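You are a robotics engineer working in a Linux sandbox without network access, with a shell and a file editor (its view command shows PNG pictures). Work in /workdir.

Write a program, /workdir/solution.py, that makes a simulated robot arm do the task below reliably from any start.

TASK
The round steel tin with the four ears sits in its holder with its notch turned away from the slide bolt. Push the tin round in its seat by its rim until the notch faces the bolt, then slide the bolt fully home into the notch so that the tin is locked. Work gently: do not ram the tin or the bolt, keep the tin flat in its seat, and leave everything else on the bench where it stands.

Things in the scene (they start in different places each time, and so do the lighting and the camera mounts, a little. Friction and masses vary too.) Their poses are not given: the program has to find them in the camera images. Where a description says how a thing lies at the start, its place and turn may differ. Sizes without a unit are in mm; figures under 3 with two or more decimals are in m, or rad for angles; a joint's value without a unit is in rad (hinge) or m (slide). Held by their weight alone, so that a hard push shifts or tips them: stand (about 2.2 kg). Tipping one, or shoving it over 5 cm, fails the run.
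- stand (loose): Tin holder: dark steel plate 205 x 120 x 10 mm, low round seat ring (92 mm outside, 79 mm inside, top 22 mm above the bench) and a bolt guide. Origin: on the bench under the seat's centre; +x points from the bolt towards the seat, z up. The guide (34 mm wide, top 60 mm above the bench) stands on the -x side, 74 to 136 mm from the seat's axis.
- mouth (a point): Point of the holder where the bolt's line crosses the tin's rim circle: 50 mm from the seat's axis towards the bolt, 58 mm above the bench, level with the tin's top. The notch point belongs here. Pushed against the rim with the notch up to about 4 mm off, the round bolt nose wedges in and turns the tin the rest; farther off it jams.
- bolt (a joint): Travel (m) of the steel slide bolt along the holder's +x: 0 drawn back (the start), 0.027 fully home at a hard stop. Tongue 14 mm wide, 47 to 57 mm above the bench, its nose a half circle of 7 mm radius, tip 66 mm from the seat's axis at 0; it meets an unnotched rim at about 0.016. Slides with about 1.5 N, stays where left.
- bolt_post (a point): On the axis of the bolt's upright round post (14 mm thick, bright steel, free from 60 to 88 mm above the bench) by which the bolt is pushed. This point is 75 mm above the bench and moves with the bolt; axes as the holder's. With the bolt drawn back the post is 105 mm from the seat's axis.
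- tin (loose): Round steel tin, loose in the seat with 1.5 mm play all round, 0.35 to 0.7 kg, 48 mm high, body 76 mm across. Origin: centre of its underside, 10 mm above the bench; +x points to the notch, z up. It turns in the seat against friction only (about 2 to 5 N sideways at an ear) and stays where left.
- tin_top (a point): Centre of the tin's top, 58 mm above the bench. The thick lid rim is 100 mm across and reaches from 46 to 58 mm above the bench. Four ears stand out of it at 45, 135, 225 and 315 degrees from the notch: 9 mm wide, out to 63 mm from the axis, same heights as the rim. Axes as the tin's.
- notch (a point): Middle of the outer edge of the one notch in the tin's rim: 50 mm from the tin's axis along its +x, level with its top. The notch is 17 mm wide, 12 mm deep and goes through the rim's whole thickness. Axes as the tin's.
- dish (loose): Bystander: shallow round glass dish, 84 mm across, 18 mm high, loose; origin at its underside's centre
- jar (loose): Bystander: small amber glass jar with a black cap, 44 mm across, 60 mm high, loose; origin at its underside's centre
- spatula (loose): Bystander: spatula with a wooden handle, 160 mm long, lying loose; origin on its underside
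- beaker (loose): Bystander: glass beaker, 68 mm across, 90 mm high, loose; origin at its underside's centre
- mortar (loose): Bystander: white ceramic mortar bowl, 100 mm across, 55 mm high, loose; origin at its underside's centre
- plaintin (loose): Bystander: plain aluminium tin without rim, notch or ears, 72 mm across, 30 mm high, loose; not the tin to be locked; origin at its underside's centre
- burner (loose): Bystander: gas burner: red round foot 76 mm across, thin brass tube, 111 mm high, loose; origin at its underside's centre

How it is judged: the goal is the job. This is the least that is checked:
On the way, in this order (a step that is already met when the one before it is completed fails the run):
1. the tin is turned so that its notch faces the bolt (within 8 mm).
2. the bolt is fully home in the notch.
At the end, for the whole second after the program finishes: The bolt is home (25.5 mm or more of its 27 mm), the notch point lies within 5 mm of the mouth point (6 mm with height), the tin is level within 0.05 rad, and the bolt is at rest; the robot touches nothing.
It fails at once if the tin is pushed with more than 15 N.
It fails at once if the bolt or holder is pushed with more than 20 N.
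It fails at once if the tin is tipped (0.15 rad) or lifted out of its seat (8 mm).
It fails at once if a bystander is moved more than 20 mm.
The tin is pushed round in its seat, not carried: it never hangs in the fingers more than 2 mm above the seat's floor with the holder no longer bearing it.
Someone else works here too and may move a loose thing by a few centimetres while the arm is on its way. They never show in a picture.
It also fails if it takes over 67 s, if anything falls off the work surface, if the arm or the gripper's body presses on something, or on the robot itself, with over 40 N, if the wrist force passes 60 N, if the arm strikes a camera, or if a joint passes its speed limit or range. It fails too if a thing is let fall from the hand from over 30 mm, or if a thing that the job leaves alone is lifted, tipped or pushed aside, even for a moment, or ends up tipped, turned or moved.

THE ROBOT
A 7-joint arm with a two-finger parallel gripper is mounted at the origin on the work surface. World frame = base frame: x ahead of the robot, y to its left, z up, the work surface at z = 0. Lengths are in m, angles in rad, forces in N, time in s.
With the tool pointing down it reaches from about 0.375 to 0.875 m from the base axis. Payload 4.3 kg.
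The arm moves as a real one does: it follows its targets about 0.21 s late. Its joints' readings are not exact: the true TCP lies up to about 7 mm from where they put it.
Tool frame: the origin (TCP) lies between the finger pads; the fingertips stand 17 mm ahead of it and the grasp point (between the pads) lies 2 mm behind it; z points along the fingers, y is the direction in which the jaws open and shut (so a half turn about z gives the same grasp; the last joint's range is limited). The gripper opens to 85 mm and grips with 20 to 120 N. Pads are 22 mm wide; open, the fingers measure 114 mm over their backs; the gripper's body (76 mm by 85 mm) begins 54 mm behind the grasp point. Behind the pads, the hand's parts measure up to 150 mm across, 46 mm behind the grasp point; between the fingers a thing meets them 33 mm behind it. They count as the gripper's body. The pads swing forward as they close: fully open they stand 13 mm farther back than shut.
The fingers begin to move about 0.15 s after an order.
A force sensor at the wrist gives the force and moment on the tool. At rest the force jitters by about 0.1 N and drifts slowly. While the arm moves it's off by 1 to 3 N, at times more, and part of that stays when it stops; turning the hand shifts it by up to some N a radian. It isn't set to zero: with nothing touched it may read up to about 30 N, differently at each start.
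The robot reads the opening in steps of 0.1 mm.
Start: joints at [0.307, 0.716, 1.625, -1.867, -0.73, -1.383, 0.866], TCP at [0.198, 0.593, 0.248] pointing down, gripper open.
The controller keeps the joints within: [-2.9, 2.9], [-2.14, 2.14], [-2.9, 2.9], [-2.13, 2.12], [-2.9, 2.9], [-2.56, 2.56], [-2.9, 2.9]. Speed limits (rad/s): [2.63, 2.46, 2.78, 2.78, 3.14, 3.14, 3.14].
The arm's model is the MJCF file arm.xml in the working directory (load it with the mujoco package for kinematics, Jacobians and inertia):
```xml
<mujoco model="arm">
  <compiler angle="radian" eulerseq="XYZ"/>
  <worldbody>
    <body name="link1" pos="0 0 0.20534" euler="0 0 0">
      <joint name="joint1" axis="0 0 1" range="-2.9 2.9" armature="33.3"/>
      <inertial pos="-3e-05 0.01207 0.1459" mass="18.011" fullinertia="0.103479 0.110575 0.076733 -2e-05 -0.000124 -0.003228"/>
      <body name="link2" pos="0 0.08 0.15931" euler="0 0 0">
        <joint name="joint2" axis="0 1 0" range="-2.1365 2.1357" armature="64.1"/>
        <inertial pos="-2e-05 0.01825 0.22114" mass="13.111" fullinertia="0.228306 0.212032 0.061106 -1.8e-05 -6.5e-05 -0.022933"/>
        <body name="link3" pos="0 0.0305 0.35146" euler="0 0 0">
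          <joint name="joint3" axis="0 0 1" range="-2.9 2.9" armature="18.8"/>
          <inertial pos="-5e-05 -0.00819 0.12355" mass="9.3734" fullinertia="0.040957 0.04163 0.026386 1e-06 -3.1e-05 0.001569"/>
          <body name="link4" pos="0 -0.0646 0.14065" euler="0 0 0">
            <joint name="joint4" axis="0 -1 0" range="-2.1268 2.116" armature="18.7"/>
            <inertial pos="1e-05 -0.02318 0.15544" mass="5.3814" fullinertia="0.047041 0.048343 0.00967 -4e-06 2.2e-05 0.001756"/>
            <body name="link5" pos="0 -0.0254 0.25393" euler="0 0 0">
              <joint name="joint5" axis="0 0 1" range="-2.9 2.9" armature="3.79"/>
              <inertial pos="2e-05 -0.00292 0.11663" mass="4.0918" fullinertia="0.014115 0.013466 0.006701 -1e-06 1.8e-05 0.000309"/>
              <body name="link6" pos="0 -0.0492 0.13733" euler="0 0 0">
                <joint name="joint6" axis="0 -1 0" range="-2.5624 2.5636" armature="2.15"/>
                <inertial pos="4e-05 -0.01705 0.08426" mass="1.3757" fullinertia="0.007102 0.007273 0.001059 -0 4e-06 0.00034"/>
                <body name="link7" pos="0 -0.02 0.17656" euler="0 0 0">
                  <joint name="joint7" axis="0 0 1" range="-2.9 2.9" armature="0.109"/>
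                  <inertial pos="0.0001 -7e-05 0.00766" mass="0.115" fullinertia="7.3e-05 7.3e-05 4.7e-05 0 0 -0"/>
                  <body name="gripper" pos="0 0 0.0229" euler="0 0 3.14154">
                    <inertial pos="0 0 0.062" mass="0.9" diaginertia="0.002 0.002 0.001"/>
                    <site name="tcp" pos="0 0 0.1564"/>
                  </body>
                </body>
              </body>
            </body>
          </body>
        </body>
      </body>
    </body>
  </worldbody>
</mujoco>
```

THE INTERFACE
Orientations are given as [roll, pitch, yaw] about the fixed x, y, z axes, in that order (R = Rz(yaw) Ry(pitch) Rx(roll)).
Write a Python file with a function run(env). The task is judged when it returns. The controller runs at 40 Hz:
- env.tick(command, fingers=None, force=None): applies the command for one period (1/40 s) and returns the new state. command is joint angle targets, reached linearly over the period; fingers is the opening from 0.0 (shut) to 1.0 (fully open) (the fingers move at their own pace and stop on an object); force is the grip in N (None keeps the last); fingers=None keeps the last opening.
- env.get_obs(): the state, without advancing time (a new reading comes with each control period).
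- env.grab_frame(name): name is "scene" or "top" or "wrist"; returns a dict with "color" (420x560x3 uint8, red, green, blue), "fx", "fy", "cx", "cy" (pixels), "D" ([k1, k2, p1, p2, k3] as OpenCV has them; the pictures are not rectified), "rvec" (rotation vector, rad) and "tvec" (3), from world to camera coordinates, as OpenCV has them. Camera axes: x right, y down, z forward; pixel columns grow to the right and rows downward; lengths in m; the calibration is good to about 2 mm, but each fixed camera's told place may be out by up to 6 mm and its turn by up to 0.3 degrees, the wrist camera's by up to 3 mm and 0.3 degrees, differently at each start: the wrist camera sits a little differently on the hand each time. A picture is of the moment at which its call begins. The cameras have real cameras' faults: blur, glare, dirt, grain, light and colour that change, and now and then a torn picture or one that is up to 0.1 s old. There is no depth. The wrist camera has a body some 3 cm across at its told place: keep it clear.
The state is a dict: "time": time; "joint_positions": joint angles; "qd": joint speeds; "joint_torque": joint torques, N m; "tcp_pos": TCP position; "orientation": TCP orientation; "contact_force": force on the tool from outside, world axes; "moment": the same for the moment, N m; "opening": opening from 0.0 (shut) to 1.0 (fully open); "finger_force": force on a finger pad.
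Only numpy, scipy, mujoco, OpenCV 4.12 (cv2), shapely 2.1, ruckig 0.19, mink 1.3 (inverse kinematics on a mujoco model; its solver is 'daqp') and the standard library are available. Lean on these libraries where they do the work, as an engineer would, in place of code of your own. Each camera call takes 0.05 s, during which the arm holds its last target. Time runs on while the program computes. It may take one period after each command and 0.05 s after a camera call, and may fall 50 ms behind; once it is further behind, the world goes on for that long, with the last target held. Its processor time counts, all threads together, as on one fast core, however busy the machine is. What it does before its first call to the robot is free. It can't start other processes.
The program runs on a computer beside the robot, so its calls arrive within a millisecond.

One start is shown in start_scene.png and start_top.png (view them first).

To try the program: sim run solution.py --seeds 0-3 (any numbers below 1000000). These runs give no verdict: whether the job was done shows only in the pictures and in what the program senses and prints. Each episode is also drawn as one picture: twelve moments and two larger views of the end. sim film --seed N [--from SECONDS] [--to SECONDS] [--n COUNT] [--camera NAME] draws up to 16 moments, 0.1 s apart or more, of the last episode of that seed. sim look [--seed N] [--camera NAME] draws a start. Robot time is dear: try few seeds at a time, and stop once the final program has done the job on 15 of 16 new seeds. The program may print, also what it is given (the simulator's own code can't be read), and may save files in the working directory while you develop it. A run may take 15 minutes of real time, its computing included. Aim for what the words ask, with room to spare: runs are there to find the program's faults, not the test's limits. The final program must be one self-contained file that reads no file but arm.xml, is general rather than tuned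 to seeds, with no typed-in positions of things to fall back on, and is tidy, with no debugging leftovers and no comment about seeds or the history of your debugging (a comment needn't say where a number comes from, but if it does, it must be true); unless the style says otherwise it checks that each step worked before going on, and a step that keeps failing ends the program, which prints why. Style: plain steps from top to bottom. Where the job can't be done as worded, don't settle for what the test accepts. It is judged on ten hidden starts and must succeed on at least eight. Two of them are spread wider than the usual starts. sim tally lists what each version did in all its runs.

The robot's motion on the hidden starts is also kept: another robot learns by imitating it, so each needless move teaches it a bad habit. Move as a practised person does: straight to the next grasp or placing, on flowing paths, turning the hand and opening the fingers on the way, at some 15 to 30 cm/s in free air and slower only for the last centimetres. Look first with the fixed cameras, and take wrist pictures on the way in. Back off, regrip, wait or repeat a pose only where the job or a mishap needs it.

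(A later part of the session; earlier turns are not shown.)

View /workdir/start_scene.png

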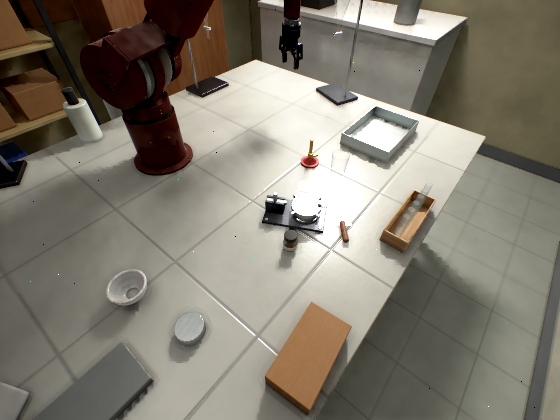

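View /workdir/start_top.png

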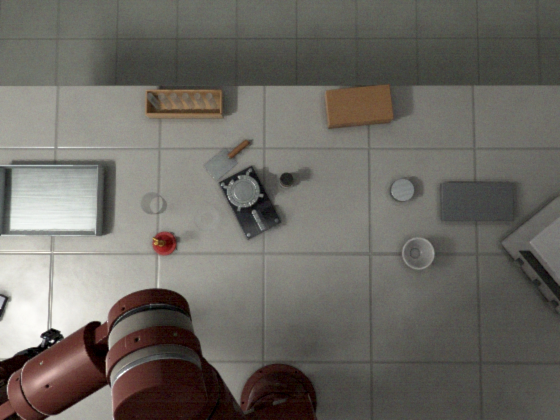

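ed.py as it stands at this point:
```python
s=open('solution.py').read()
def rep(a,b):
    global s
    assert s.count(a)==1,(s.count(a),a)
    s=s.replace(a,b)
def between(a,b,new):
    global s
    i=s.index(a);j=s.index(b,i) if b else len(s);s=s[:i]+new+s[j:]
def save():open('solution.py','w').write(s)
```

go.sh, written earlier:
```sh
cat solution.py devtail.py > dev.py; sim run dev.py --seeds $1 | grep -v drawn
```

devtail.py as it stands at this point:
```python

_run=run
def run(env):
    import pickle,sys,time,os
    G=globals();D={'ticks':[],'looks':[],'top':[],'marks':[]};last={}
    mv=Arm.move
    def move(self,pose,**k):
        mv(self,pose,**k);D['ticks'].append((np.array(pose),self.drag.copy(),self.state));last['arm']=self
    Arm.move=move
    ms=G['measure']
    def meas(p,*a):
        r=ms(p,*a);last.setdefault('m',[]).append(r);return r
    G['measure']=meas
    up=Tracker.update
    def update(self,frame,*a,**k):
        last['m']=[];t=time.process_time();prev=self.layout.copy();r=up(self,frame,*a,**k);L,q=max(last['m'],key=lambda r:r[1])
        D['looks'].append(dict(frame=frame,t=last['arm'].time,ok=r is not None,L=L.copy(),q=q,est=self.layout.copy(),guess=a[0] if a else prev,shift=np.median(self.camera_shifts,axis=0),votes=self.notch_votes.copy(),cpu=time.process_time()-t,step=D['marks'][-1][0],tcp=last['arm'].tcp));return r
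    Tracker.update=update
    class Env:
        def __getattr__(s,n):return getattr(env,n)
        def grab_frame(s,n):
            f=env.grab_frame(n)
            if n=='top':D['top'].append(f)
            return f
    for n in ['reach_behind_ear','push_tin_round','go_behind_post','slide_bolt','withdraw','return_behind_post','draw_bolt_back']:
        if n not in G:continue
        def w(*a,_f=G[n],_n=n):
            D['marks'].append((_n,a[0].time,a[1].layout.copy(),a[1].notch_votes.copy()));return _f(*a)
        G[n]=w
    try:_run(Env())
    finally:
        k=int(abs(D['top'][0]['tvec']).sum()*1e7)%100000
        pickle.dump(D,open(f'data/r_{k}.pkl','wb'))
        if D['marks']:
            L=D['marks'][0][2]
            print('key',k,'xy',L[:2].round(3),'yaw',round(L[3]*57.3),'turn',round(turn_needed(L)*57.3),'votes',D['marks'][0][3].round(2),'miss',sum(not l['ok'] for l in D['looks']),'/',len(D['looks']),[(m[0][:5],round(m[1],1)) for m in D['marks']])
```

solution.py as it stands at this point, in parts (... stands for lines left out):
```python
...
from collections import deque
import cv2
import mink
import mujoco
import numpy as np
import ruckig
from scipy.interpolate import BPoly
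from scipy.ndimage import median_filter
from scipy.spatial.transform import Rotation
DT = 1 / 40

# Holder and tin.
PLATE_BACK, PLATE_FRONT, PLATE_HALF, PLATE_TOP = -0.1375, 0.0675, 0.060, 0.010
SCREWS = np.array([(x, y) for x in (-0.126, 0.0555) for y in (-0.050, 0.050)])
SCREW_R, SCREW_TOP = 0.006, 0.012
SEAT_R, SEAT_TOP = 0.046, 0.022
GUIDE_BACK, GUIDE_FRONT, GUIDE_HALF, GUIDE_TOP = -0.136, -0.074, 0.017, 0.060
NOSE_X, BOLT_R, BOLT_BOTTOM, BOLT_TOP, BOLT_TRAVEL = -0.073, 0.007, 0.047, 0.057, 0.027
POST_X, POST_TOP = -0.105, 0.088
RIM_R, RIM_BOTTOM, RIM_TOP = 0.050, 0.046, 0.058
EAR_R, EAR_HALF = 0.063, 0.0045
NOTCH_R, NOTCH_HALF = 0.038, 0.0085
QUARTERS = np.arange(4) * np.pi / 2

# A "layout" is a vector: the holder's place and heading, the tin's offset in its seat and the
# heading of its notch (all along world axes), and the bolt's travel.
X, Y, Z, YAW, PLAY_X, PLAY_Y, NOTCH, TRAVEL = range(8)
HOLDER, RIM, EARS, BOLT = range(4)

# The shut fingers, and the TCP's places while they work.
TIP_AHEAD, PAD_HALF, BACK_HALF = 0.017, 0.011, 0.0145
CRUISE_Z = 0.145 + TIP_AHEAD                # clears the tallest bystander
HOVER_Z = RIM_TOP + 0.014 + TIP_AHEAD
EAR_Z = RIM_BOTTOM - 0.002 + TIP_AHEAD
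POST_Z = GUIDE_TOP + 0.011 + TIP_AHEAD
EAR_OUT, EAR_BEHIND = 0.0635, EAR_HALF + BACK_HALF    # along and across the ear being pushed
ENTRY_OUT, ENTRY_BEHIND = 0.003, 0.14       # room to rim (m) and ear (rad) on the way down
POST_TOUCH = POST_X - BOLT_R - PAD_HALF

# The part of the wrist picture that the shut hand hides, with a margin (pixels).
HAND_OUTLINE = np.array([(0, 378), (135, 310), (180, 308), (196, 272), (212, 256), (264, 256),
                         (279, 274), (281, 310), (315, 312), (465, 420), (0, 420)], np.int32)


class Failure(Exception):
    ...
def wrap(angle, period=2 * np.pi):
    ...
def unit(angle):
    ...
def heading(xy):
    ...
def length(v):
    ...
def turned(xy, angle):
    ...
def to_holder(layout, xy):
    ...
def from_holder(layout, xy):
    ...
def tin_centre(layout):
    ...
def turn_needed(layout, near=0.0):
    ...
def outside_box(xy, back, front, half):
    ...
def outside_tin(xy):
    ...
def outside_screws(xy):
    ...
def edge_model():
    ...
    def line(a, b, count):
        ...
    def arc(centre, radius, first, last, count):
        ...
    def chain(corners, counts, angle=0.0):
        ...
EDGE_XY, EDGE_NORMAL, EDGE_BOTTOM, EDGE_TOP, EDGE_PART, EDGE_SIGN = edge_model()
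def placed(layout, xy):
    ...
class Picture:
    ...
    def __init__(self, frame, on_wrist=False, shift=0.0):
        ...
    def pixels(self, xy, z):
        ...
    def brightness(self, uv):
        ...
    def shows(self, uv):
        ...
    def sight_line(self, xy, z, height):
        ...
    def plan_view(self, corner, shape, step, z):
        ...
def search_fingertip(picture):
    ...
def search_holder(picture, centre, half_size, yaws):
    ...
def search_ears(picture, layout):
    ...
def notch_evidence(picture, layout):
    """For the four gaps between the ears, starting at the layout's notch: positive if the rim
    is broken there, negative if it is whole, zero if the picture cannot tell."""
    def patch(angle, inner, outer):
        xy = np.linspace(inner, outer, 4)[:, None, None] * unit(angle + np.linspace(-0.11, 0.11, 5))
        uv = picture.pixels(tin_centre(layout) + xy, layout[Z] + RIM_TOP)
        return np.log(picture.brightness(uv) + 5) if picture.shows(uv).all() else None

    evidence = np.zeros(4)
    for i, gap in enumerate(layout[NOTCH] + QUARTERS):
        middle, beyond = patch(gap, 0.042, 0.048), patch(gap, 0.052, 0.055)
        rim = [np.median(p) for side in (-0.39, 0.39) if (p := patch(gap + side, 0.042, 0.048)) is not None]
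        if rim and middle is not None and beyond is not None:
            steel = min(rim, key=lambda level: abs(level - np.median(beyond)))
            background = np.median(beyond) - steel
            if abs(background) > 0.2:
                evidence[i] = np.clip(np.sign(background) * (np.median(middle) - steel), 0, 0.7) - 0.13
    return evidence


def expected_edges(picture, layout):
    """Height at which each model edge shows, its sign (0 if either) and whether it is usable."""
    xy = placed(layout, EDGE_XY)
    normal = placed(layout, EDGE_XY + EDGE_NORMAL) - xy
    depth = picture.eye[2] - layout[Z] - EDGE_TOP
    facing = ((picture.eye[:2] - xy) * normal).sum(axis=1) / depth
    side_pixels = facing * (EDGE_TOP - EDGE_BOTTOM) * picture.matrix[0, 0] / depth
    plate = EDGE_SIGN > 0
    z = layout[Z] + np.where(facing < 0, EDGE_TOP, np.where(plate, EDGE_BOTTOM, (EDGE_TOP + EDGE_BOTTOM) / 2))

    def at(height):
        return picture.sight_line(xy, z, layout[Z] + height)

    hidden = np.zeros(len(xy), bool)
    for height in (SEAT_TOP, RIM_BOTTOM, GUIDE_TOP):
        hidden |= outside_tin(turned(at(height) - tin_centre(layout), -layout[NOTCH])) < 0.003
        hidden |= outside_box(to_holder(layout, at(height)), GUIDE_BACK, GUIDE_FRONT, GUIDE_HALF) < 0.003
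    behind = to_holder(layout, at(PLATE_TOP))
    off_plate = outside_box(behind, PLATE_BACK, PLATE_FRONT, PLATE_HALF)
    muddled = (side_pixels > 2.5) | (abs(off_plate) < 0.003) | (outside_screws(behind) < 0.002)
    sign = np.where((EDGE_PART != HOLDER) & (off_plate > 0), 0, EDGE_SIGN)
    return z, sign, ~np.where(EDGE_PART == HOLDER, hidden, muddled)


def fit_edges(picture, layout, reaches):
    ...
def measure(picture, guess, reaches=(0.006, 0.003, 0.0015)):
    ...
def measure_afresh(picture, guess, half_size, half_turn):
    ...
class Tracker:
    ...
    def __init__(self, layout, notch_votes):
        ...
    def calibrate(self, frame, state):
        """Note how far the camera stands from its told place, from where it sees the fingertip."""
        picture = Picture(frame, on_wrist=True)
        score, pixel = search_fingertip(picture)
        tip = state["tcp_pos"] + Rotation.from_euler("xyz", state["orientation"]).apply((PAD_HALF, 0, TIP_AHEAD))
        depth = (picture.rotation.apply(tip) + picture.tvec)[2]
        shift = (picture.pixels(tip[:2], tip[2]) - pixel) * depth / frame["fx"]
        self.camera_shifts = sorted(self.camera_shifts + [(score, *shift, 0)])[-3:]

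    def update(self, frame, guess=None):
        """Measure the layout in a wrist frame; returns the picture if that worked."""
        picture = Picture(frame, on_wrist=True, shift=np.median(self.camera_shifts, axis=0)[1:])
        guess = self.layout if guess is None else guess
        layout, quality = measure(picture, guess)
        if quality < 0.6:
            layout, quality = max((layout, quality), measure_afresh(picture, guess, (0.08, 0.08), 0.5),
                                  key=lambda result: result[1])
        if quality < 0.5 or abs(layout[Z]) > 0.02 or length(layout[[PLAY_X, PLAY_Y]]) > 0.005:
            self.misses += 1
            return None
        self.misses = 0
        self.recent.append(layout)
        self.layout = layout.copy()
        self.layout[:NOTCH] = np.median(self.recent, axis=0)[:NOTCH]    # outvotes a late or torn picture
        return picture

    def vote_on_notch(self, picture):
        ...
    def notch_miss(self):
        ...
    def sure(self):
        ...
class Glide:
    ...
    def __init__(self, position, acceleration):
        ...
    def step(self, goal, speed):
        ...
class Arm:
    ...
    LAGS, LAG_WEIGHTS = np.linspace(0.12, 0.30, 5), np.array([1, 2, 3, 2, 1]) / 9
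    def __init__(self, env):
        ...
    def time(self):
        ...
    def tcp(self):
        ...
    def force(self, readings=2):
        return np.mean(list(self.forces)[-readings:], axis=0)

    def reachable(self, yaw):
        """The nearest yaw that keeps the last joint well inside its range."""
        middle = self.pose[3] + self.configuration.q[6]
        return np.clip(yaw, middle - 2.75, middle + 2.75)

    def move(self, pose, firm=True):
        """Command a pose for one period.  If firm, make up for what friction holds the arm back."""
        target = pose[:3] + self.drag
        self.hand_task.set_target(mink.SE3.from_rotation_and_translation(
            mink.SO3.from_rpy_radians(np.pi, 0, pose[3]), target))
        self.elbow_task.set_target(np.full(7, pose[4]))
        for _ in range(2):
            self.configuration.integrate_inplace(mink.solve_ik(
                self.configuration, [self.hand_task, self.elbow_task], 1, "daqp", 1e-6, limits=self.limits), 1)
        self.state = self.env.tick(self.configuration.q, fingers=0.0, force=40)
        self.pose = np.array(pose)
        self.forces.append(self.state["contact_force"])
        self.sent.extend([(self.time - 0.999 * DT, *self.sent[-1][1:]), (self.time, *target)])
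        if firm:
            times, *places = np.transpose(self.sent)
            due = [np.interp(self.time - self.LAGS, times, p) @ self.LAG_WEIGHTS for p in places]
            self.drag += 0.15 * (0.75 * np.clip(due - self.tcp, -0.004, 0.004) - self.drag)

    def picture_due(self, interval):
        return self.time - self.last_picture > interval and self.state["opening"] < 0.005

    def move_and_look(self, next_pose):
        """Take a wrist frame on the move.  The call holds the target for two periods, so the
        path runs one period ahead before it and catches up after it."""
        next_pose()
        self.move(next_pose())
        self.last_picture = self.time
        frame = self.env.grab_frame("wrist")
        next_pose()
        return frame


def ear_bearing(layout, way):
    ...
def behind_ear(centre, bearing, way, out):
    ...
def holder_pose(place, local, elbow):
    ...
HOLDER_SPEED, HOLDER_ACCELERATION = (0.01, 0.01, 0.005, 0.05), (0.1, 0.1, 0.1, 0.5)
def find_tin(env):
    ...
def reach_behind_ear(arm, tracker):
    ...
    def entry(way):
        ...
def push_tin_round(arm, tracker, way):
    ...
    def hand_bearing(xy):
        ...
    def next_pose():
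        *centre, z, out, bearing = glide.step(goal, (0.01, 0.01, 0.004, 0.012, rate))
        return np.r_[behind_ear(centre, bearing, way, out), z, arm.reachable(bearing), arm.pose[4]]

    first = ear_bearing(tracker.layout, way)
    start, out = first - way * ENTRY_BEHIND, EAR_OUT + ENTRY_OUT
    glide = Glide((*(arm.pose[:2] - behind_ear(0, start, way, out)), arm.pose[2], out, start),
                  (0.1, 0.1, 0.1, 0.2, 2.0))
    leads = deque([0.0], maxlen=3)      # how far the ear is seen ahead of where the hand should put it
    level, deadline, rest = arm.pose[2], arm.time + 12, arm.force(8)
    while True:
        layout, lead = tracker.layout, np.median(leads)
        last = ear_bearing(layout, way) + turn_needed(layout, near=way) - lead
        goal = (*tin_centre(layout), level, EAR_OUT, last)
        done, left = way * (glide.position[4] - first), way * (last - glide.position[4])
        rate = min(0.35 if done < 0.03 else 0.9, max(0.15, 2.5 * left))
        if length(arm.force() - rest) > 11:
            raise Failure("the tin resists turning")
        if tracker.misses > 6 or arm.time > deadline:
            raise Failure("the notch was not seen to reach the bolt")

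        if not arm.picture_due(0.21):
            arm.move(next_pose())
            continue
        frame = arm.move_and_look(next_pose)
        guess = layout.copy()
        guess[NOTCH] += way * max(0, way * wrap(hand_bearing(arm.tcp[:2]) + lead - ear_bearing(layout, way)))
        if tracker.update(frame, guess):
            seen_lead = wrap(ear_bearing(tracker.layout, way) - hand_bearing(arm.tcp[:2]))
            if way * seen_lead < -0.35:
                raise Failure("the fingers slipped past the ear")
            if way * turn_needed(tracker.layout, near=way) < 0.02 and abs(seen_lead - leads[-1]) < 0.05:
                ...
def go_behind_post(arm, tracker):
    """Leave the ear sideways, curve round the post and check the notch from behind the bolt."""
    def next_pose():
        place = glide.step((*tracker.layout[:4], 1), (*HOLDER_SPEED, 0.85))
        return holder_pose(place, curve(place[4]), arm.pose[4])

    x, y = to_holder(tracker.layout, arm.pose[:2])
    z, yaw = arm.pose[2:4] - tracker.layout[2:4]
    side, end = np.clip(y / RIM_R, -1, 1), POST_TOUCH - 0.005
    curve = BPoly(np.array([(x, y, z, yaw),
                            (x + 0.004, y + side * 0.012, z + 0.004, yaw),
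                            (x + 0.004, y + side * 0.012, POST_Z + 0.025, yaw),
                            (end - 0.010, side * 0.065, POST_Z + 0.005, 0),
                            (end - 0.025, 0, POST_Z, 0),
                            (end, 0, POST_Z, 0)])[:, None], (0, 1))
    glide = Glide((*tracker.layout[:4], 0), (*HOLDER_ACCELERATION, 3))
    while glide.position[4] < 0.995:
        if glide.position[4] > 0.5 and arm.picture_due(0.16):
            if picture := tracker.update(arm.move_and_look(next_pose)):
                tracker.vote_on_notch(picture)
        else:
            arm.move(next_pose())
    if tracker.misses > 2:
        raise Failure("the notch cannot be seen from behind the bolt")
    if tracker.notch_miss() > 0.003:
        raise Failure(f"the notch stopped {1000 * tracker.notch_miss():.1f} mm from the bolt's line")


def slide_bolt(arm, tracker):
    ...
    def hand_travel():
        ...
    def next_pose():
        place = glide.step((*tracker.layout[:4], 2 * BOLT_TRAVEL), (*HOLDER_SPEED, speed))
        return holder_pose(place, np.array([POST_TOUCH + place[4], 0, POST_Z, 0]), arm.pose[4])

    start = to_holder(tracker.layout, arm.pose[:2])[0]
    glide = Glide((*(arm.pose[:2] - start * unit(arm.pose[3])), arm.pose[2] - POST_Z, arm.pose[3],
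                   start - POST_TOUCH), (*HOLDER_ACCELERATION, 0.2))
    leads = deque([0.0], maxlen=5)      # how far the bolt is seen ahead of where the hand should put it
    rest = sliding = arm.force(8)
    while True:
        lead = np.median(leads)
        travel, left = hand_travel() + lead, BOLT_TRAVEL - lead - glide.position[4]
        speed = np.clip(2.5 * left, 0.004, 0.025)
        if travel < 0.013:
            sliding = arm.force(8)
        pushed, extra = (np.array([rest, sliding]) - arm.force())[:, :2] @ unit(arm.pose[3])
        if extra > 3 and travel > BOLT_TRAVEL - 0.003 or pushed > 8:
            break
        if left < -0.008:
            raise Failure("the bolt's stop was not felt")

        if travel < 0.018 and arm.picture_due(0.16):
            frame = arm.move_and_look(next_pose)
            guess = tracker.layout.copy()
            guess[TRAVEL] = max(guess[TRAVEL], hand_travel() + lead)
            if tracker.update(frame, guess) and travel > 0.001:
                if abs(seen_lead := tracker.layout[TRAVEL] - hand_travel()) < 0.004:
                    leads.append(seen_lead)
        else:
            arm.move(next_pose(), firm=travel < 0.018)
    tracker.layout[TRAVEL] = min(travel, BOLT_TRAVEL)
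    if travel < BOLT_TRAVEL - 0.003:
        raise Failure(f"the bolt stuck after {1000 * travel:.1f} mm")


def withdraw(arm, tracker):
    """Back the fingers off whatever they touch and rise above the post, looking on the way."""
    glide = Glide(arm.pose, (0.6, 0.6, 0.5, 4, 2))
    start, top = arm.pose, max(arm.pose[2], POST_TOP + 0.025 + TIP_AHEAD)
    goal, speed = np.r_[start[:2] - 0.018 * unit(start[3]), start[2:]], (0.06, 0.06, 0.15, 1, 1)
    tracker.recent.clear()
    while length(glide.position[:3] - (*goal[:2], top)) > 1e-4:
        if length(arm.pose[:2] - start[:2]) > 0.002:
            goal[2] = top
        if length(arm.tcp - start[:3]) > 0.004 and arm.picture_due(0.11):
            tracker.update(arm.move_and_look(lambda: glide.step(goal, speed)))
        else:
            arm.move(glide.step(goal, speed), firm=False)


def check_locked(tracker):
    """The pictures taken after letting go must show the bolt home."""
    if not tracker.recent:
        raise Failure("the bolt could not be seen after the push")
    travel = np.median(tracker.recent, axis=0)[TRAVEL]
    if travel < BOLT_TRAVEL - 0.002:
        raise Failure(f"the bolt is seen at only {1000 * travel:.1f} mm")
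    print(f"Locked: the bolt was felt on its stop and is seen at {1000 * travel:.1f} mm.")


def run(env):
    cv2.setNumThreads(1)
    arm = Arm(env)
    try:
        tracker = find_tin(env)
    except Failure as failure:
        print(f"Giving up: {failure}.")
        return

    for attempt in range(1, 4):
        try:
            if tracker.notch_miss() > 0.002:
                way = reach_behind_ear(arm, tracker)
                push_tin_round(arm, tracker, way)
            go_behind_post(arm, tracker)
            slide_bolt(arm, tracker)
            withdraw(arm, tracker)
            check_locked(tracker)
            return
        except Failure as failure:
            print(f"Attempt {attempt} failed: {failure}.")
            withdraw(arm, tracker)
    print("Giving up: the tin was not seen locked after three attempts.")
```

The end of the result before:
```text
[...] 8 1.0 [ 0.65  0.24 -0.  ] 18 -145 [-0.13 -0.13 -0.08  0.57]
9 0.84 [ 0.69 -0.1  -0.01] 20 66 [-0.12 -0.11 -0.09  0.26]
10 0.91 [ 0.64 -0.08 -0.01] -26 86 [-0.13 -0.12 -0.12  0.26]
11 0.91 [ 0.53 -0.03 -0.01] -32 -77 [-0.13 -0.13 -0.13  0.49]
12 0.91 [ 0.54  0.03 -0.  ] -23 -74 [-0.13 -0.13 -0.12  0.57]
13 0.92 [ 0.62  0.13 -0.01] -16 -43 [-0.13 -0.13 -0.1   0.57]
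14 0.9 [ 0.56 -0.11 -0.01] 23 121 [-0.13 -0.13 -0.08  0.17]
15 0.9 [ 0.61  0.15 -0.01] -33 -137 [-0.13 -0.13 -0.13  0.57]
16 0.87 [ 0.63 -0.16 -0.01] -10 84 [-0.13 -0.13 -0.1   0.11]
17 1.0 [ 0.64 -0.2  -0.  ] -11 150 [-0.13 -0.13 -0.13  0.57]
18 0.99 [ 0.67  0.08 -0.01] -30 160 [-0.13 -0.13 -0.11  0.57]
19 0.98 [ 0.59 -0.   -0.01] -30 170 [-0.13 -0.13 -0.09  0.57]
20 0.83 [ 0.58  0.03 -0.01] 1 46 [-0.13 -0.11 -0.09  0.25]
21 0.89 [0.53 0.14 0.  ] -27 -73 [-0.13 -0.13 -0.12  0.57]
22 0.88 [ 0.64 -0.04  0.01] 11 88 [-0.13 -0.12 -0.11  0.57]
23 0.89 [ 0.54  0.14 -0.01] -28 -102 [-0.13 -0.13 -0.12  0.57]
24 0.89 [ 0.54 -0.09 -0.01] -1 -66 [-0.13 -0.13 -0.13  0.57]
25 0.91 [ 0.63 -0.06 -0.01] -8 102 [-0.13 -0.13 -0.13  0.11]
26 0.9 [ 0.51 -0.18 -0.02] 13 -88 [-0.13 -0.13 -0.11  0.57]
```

```bash
cd /workdir; cat > t5.py <<'E'
import pickle
from solution import *
np.set_printoptions(precision=2,suppress=True,linewidth=190)
f0=pickle.load(open('data/start_17334.pkl','rb'))['top'][0];ims=[]
for i in (7,16,25,14,9,10,20,3):
    f={**f0,'color':cv2.imread(f'pics/look_{i}.png')[...,::-1]};pic=Picture(f);L,q=measure_afresh(pic,np.eye(8)[0]*.6,(.3,.55),np.pi);e=notch_evidence(pic,L);L[NOTCH]+=QUARTERS[e.argmax()]
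    g=np.dstack(np.meshgrid(*[np.linspace(-.07,.07,400)]*2));im=pic.brightness(pic.pixels(tin_centre(L)+turned(g,L[NOTCH]),L[Z]+RIM_TOP));ims.append(im/np.median(im[150:250,150:250])*160)
    r=np.arange(.039,.052,.002)[:,None,None]
    P=lambda a:np.log(pic.brightness(pic.pixels(tin_centre(L)+r*unit(L[NOTCH]+a+np.linspace(-.11,.11,5)),L[Z]+RIM_TOP))+5).mean(1)
    print(i,np.minimum(P(.39),P(-.39))-P(0),np.max([np.minimum(P(a+.39),P(a-.39))-P(a) for a in QUARTERS[1:]],0))
cv2.imwrite('m.png',np.vstack([np.hstack(ims[:4]),np.hstack(ims[4:])]).clip(0,255).astype(np.uint8))
E
python t5.py
```

View /workdir/m.png

```text
7 [ 0.24  0.7   1.09  1.18  0.95  0.43 -0.18] [ 0.01 -0.    0.03 -0.01  0.07 -0.05 -0.09]
16 [0.38 0.29 0.22 0.1  0.33 0.56 0.71] [0.07 0.06 0.04 0.03 0.04 0.06 0.03]
25 [-0.01 -0.09 -0.06  0.26  0.68  0.9   0.59] [ 0.01 -0.03 -0.05 -0.03 -0.01 -0.    0.08]
14 [0.29 0.33 0.25 0.19 0.43 0.7  0.6 ] [0.06 0.03 0.03 0.05 0.06 0.06 0.11]
9 [0.17 0.3  0.4  0.44 0.47 0.42 0.3 ] [0.02 0.06 0.06 0.08 0.04 0.02 0.06]
10 [0.13 0.15 0.23 0.42 0.6  0.55 0.25] [ 0.   -0.02  0.    0.02  0.02  0.02  0.01]
20 [0.28 0.28 0.23 0.39 0.8  1.09 0.84] [0.01 0.05 0.05 0.06 0.06 0.03 0.04]
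3 [0.61 1.1  1.51 1.85 1.75 1.49 0.98] [-0.   -0.05 -0.07 -0.09 -0.1  -0.1  -0.04]
```

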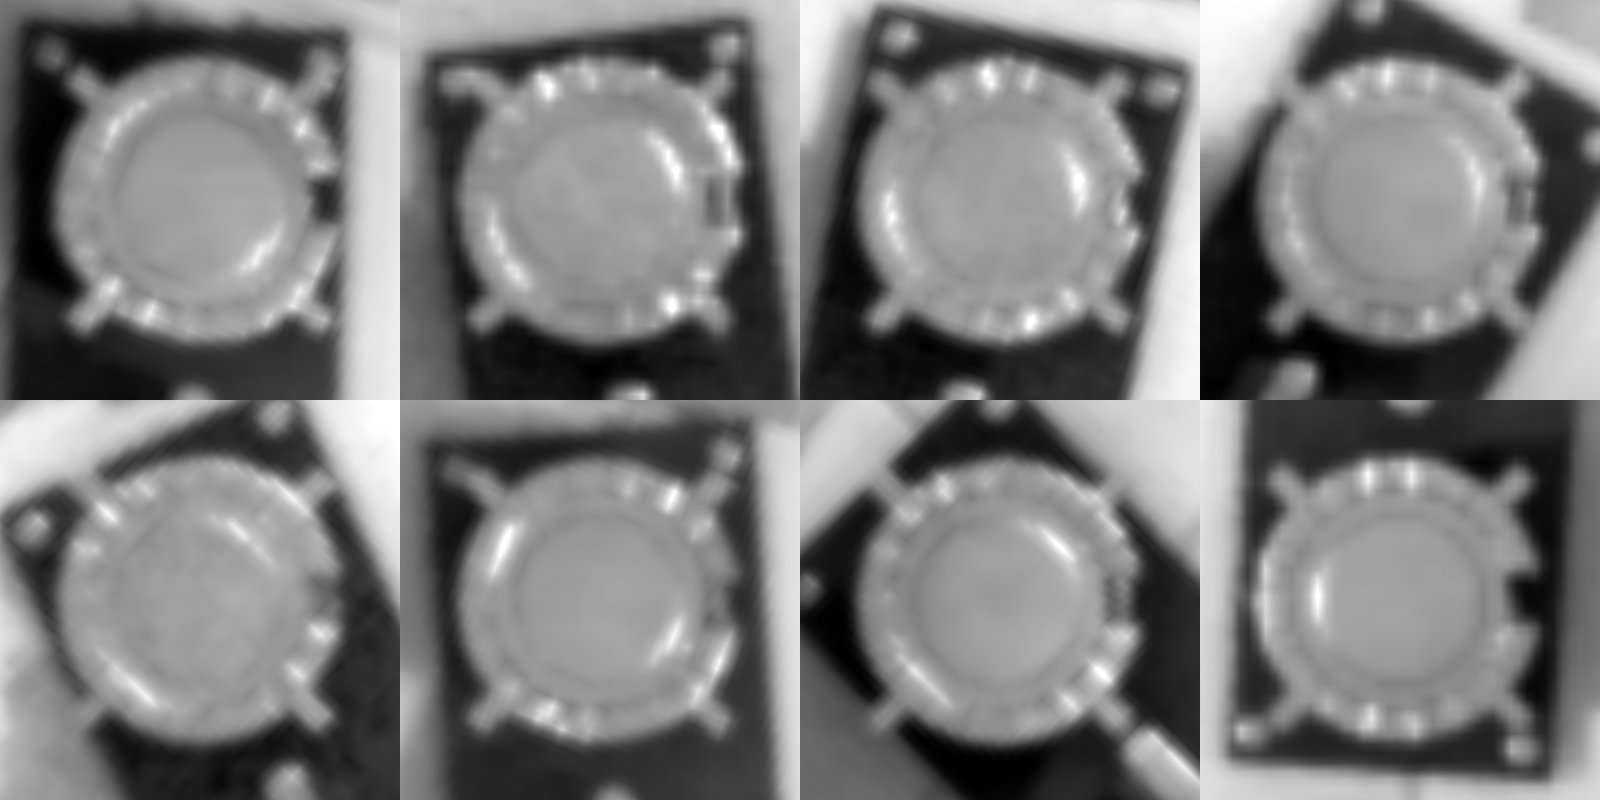

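```bash
cd /workdir; python - <<'E'
from ed import *
between("    def patch(angle, inner","def expected_edges",'''    def profile(angle, inner=0.041, outer=0.049):
        xy = np.linspace(inner, outer, 5)[:, None, None] * unit(angle + np.linspace(-0.11, 0.11, 5))
        uv = picture.pixels(tin_centre(layout) + xy, layout[Z] + RIM_TOP)
        return np.median(np.log(picture.brightness(uv) + 5), axis=1) if picture.shows(uv).all() else None

    evidence = np.zeros(4)
    for i, gap in enumerate(layout[NOTCH] + QUARTERS):
        middle, beyond = profile(gap), profile(gap, 0.052, 0.055)
        rim = [p for p in (profile(gap - 0.39), profile(gap + 0.39)) if p is not None]
        if rim and middle is not None and beyond is not None:
            # The bright seat ring may fill part of the notch, so two differing radii are enough.
            background = np.median(beyond) - np.median(rim)
            darker, brighter = np.min(rim, axis=0) - middle, middle - np.max(rim, axis=0)
            contrast = max(np.sort(darker)[-2], min(np.median(brighter), background))
            evidence[i] = np.clip(contrast - 0.17, -0.17 if abs(background) > 0.3 else 0, 0.4)
    return evidence


''')
# bolt tail
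rep("NOSE_X, BOLT_R, BOLT_BOTTOM, BOLT_TOP, BOLT_TRAVEL = -0.073, 0.007, 0.047, 0.057, 0.027","NOSE_X, TAIL_X, BOLT_TRAVEL = -0.073, -0.136, 0.027\nBOLT_R, BOLT_BOTTOM, BOLT_TOP = 0.007, 0.047, 0.057")
rep("def expected_edges",'''def tail_travel(picture, layout):
    """The bolt's travel, read from its bright tail in the dark guide; None if that is hidden."""
    travels = np.arange(0.010, 0.032, 0.0002)
    strip = np.dstack(np.meshgrid(TAIL_X + travels, np.linspace(-0.004, 0.004, 5)))
    uv = picture.pixels(from_holder(layout, strip), layout[Z] + BOLT_TOP)
    shown = picture.shows(uv).all(axis=0)
    rise = np.convolve(np.gradient(np.sqrt(picture.brightness(uv).mean(axis=0))), np.ones(7), "same") * shown
    return travels[rise.argmax()] if shown[travels > 0.023].all() else None


def expected_edges''')
rep("if quality < 0.6:\n            layout, quality = max","if quality < 0.75:\n            layout, quality = max")
rep("if quality < 0.5 or","if quality < 0.45 or")
rep('''        tip = state["tcp_pos"] + Rotation.from_euler("xyz", state["orientation"]).apply((PAD_HALF, 0, TIP_AHEAD))''','''        tip = state["tcp_pos"] + Rotation.from_euler("xyz", state["orientation"]).apply(SEAM_END)''')
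rep("CRUISE_Z = 0.145","SEAM_END = (0.009, 0, TIP_AHEAD)            # the pads' rounded corner that the wrist camera sees\nCRUISE_Z = 0.145")
rep("= 0.0635, EAR_HALF","= 0.063, EAR_HALF")
# lost-motion correction only on the arc
between("    def move(self, pose, firm","        target = pose",'''    def move(self, pose, trim=False):
        """Command a pose for one period.  With trim, make up for the joints' lost motion."""
''')
between("        if firm:","    def picture_due",'''        times, *places = np.transpose(self.sent)
        due = [np.interp(self.time - self.LAGS, times, p) @ self.LAG_WEIGHTS for p in places]
        wanted = 0.75 * np.clip(due - self.tcp, -0.004, 0.004) if trim else 0
        self.drag += 0.15 * (wanted - self.drag)

''')
rep("def move_and_look(self, next_pose):","def move_and_look(self, next_pose, trim=False):")
rep("self.move(next_pose())","self.move(next_pose(), trim)")
rep('''            arm.move(next_pose())
            continue
        frame = arm.move_and_look(next_pose)''','''            arm.move(next_pose(), trim)
            continue
        frame = arm.move_and_look(next_pose, trim)''')
rep("        if length(arm.force() - rest) > 11:","        trim = done > 0 and left > 0.15\n        if length(arm.force() - rest) > 11:")
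rep("turn_needed(layout, near=way) - lead\n","turn_needed(layout, near=way) - lead - way * RUN_ON\n")
rep("near=way) < 0.02 and","near=way) < RUN_ON + 0.025 and")
rep("POST_TOUCH = POST_X","RUN_ON = 0.02                               # the tin turns this much more as the fingers stop and leave\nPOST_TOUCH = POST_X")
rep("POST_TOUCH - 0.005\n","POST_TOUCH - 0.010\n")
rep("(end - 0.010, side * 0.065","(end - 0.005, side * 0.065")
rep("(end - 0.025, 0, POST_Z, 0)","(end - 0.012, 0, POST_Z, 0)")
rep("arm.move(next_pose(), firm=travel < 0.018)","arm.move(next_pose())")
rep("np.clip(2.5 * left, 0.004, 0.025)","np.clip(2.5 * left, 0.003, 0.028)")
rep("if extra > 3 and","if extra > 2.5 and")
between("def withdraw","def run(env)",'''def withdraw(arm, tracker):
    """Back the fingers off whatever they touch and rise above the post.
    Returns the bolt's travel as read in the pictures taken on the way."""
    glide = Glide(arm.pose, (0.6, 0.6, 0.5, 4, 2))
    start, top = arm.pose, max(arm.pose[2], POST_TOP + 0.045 + TIP_AHEAD)
    goal, speed = np.r_[start[:2] - 0.025 * unit(start[3]), start[2:]], (0.06, 0.06, 0.15, 1, 1)
    readings = []
    while length(arm.pose[:3] - (*goal[:2], top)) > 1e-4 or arm.tcp[2] < top - 0.008:
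        if length(arm.pose[:2] - start[:2]) > 0.003:
            goal[2] = top
        if length(arm.tcp - start[:3]) > 0.015 and arm.picture_due(0.11):
            if picture := tracker.update(arm.move_and_look(lambda: glide.step(goal, speed))):
                readings.append(tail_travel(picture, tracker.recent[-1]))
        else:
            arm.move(glide.step(goal, speed))
    return [reading for reading in readings if reading is not None]


def check_locked(readings):
    """The pictures taken after letting go must show the bolt home."""
    if not readings:
        raise Failure("the bolt could not be seen after the push")
    travel = np.median(readings)
    if travel < BOLT_TRAVEL - 0.0012:
        raise Failure(f"the bolt is seen at only {1000 * travel:.1f} mm")
    print(f"Locked: the bolt was felt on its stop and is seen at {1000 * travel:.1f} mm.")


''')
rep("            withdraw(arm, tracker)\n            check_locked(tracker)","            readings = withdraw(arm, tracker)\n            check_locked(readings)")
save()
d=open('devtail.py').read()
d=d.replace("def move(self,pose,**k):\n        mv(self,pose,**k)","def move(self,pose,*k):\n        mv(self,pose,*k)")
d+='''            if len(D['marks'])>=5:
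                M=D['marks'];t=np.array([k[2]['time'] for k in D['ticks']]);F=np.array([k[2]['contact_force'] for k in D['ticks']])
                def pk(i):
                    a,b=np.searchsorted(t,[M[i][1],M[i+1][1]]);return round(float(length(F[a:b]-F[max(a-8,0):a+1].mean(0)).max()),1) if b>a else 0
                r=[length(l['tcp'][:2]-tin_centre(l['L']))*1e3 for l in D['looks'] if l['step'][0]=='p' and l['ok']]
                sl=[l for l in D['looks'] if l['step'][0]=='s' and l['ok']]
                print('   over deg %.1f'%(-np.sign(turn_needed(L))*turn_needed(M[-2][2])*57.3),'r %.1f-%.1f'%(min(r),max(r)),'F push',pk(1),'lead %.1f'%((sl[-1]['L'][TRAVEL]-to_holder(sl[-1]['L'],sl[-1]['tcp'][:2])[0]+POST_TOUCH)*1e3),'side %.1f'%max(abs(to_holder(l['L'],l['tcp'][:2])[1])*1e3 for l in sl[-4:]),'z %.1f'%(M[1][2][2]*1e3),'moved from top %.0f'%(length(M[1][2][:2]-L[:2])*1e3),'stand shift %.1f'%(length(D['looks'][-1]['est'][:2]-sl[-1]['est'][:2])*1e3),'votes',M[1][3].round(1))
'''
open('devtail.py','w').write(d)
E
sed -i 's/^for p in sorted(glob.glob(.data\/r_\*.)):/for p in sorted(glob.glob("data\/r_*"))[:1]:/' t4.py; OMP_NUM_THREADS=1 python t4.py | tail -24 | cut -d']' -f2- ; sh go.sh 7; sh go.sh 19-20; sh go.sh 25-26
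```

```text
 4 -86 [-0.17 -0.17 -0.17  0.4 ]
 -30 -90 [-0.17 -0.15 -0.15  0.4 ]
 -14 -55 [-0.17 -0.16 -0.12  0.4 ]
 -9 -133 [-0.17 -0.17 -0.17  0.4 ]
 -21 93 [-0.17 -0.17 -0.15  0.4 ]
 18 -145 [-0.17 -0.16 -0.15  0.4 ]
 20 66 [-0.15 -0.15 -0.11  0.24]
 -26 86 [-0.17 -0.17 -0.15  0.4 ]
 -32 -77 [-0.17 -0.17 -0.17  0.4 ]
 -23 -74 [-0.17 -0.17 -0.17  0.4 ]
 -16 -43 [-0.17 -0.17 -0.14  0.4 ]
 23 121 [-0.17 -0.15 -0.11  0.27]
 -33 -137 [-0.17 -0.17 -0.17  0.4 ]
 -10 84 [-0.17 -0.14 -0.13  0.13]
 -11 150 [-0.17 -0.17 -0.17  0.4 ]
 -30 160 [-0.17 -0.17  0.    0.4 ]
 -30 170 [-0.17 -0.17 -0.14  0.4 ]
 1 46 [-0.15 -0.13 -0.11  0.4 ]
 -27 -73 [-0.17 -0.17 -0.14  0.4 ]
 11 88 [-0.17 -0.14 -0.14  0.4 ]
 -28 -102 [-0.17 -0.17  0.    0.4 ]
 -1 -66 [-0.17 -0.17 -0.13  0.4 ]
 -8 102 [-0.17 -0.17 -0.17  0.4 ]
 13 -88 [-0.17 -0.17 -0.13  0.4 ]
seed 7: ran (13.82 s)
  peaks (forces smoothed over 0.04 s; joint_speed as a share of its limit): {'wrist_N': 5.86, 'joint_speed': 0.44}
  printed:
    Locked: the bolt was felt on its stop and is seen at 26.6 mm.
    key 37680 xy [0.637 0.152] yaw -19 turn 92 votes [ 1.2  -0.43 -0.51 -0.42] miss 3 / 38 [('reach', 0.0), ('push_', 4.0), ('go_be', 7.4), ('slide', 9.0), ('withd', 11.6)]
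       over deg -1.9 r 65.0-66.4 F push 2.1 lead -0.5 side 1.0 z 1.2 moved from top 6 stand shift 0.5 votes [ 4.  -1.7 -0.9 -0.9]
1 run
seed 19: ran (15.55 s)
  peaks (forces smoothed over 0.04 s; joint_speed as a share of its limit): {'wrist_N': 7.61, 'joint_speed': 0.45}
  printed:
    Locked: the bolt was felt on its stop and is seen at 26.3 mm.
    key 20496 xy [ 0.595 -0.002] yaw -30 turn 170 votes [ 1.2  -0.43 -0.51 -0.51] miss 2 / 44 [('reach', 0.0), ('push_', 4.6), ('go_be', 9.2), ('slide', 10.8), ('withd', 13.3)]
       over deg -1.4 r 63.6-69.3 F push 6.1 lead 15.0 side 0.8 z -0.3 moved from top 15 stand shift 0.2 votes [ 2.  -1.1 -1.9 -1.8]
seed 20: ran (12.9 s)
  peaks (forces smoothed over 0.04 s; joint_speed as a share of its limit): {'wrist_N': 7.23, 'joint_speed': 0.43}
  printed:
    Locked: the bolt was felt on its stop and is seen at 26.2 mm.
    key 70647 xy [0.561 0.016] yaw 2 turn 47 votes [ 1.2  -0.38 -0.48 -0.32] miss 3 / 34 [('reach', 0.0), ('push_', 3.9), ('go_be', 6.3), ('slide', 7.9), ('withd', 10.6)]
       over deg -1.9 r 63.4-68.2 F push 1.8 lead 0.5 side 0.4 z -0.6 moved from top 3 stand shift 0.1 votes [ 4.  -1.2 -1.4 -1. ]
2 run
seed 25: ran (14.87 s)
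  peaks (forces smoothed over 0.04 s; joint_speed as a share of its limit): {'wrist_N': 6.36, 'joint_speed': 0.44}
  printed:
    Locked: the bolt was felt on its stop and is seen at 26.4 mm.
    key 13387 xy [ 0.596 -0.058] yaw -9 turn 101 votes [ 1.17 -0.51 -0.51 -0.51] miss 3 / 39 [('reach', 0.0), ('push_', 4.7), ('go_be', 8.1), ('slide', 9.6), ('withd', 12.6)]
       over deg -1.1 r 65.0-69.5 F push 1.8 lead 0.5 side 0.7 z -0.4 moved from top 10 stand shift 0.4 votes [ 4.8 -2.  -0.5 -1.3]
seed 26: ran (27.72 s)
  peaks (forces smoothed over 0.04 s; joint_speed as a share of its limit): {'wrist_N': 5.59, 'joint_speed': 0.6}
  printed:
    Attempt 1 failed: the notch was not seen to reach the bolt.
    Locked: the bolt was felt on its stop and is seen at 27.4 mm.
    key 7969 xy [ 0.492 -0.166] yaw 14 turn -88 votes [ 1.2  -0.42 -0.51 -0.51] miss 1 / 91 [('reach', 0.0), ('push_', 4.7), ('withd', 16.7), ('reach', 17.9), ('push_', 19.3), ('go_be', 21.0), ('slide', 22.6), ('withd', 25.4)]
       over deg -0.1 r 65.1-69.6 F push 1.7 lead 0.3 side 1.3 z -1.9 moved from top 10 stand shift 0.1 votes [ 1.3 -1.2 -1.5 -2. ]
2 run
```

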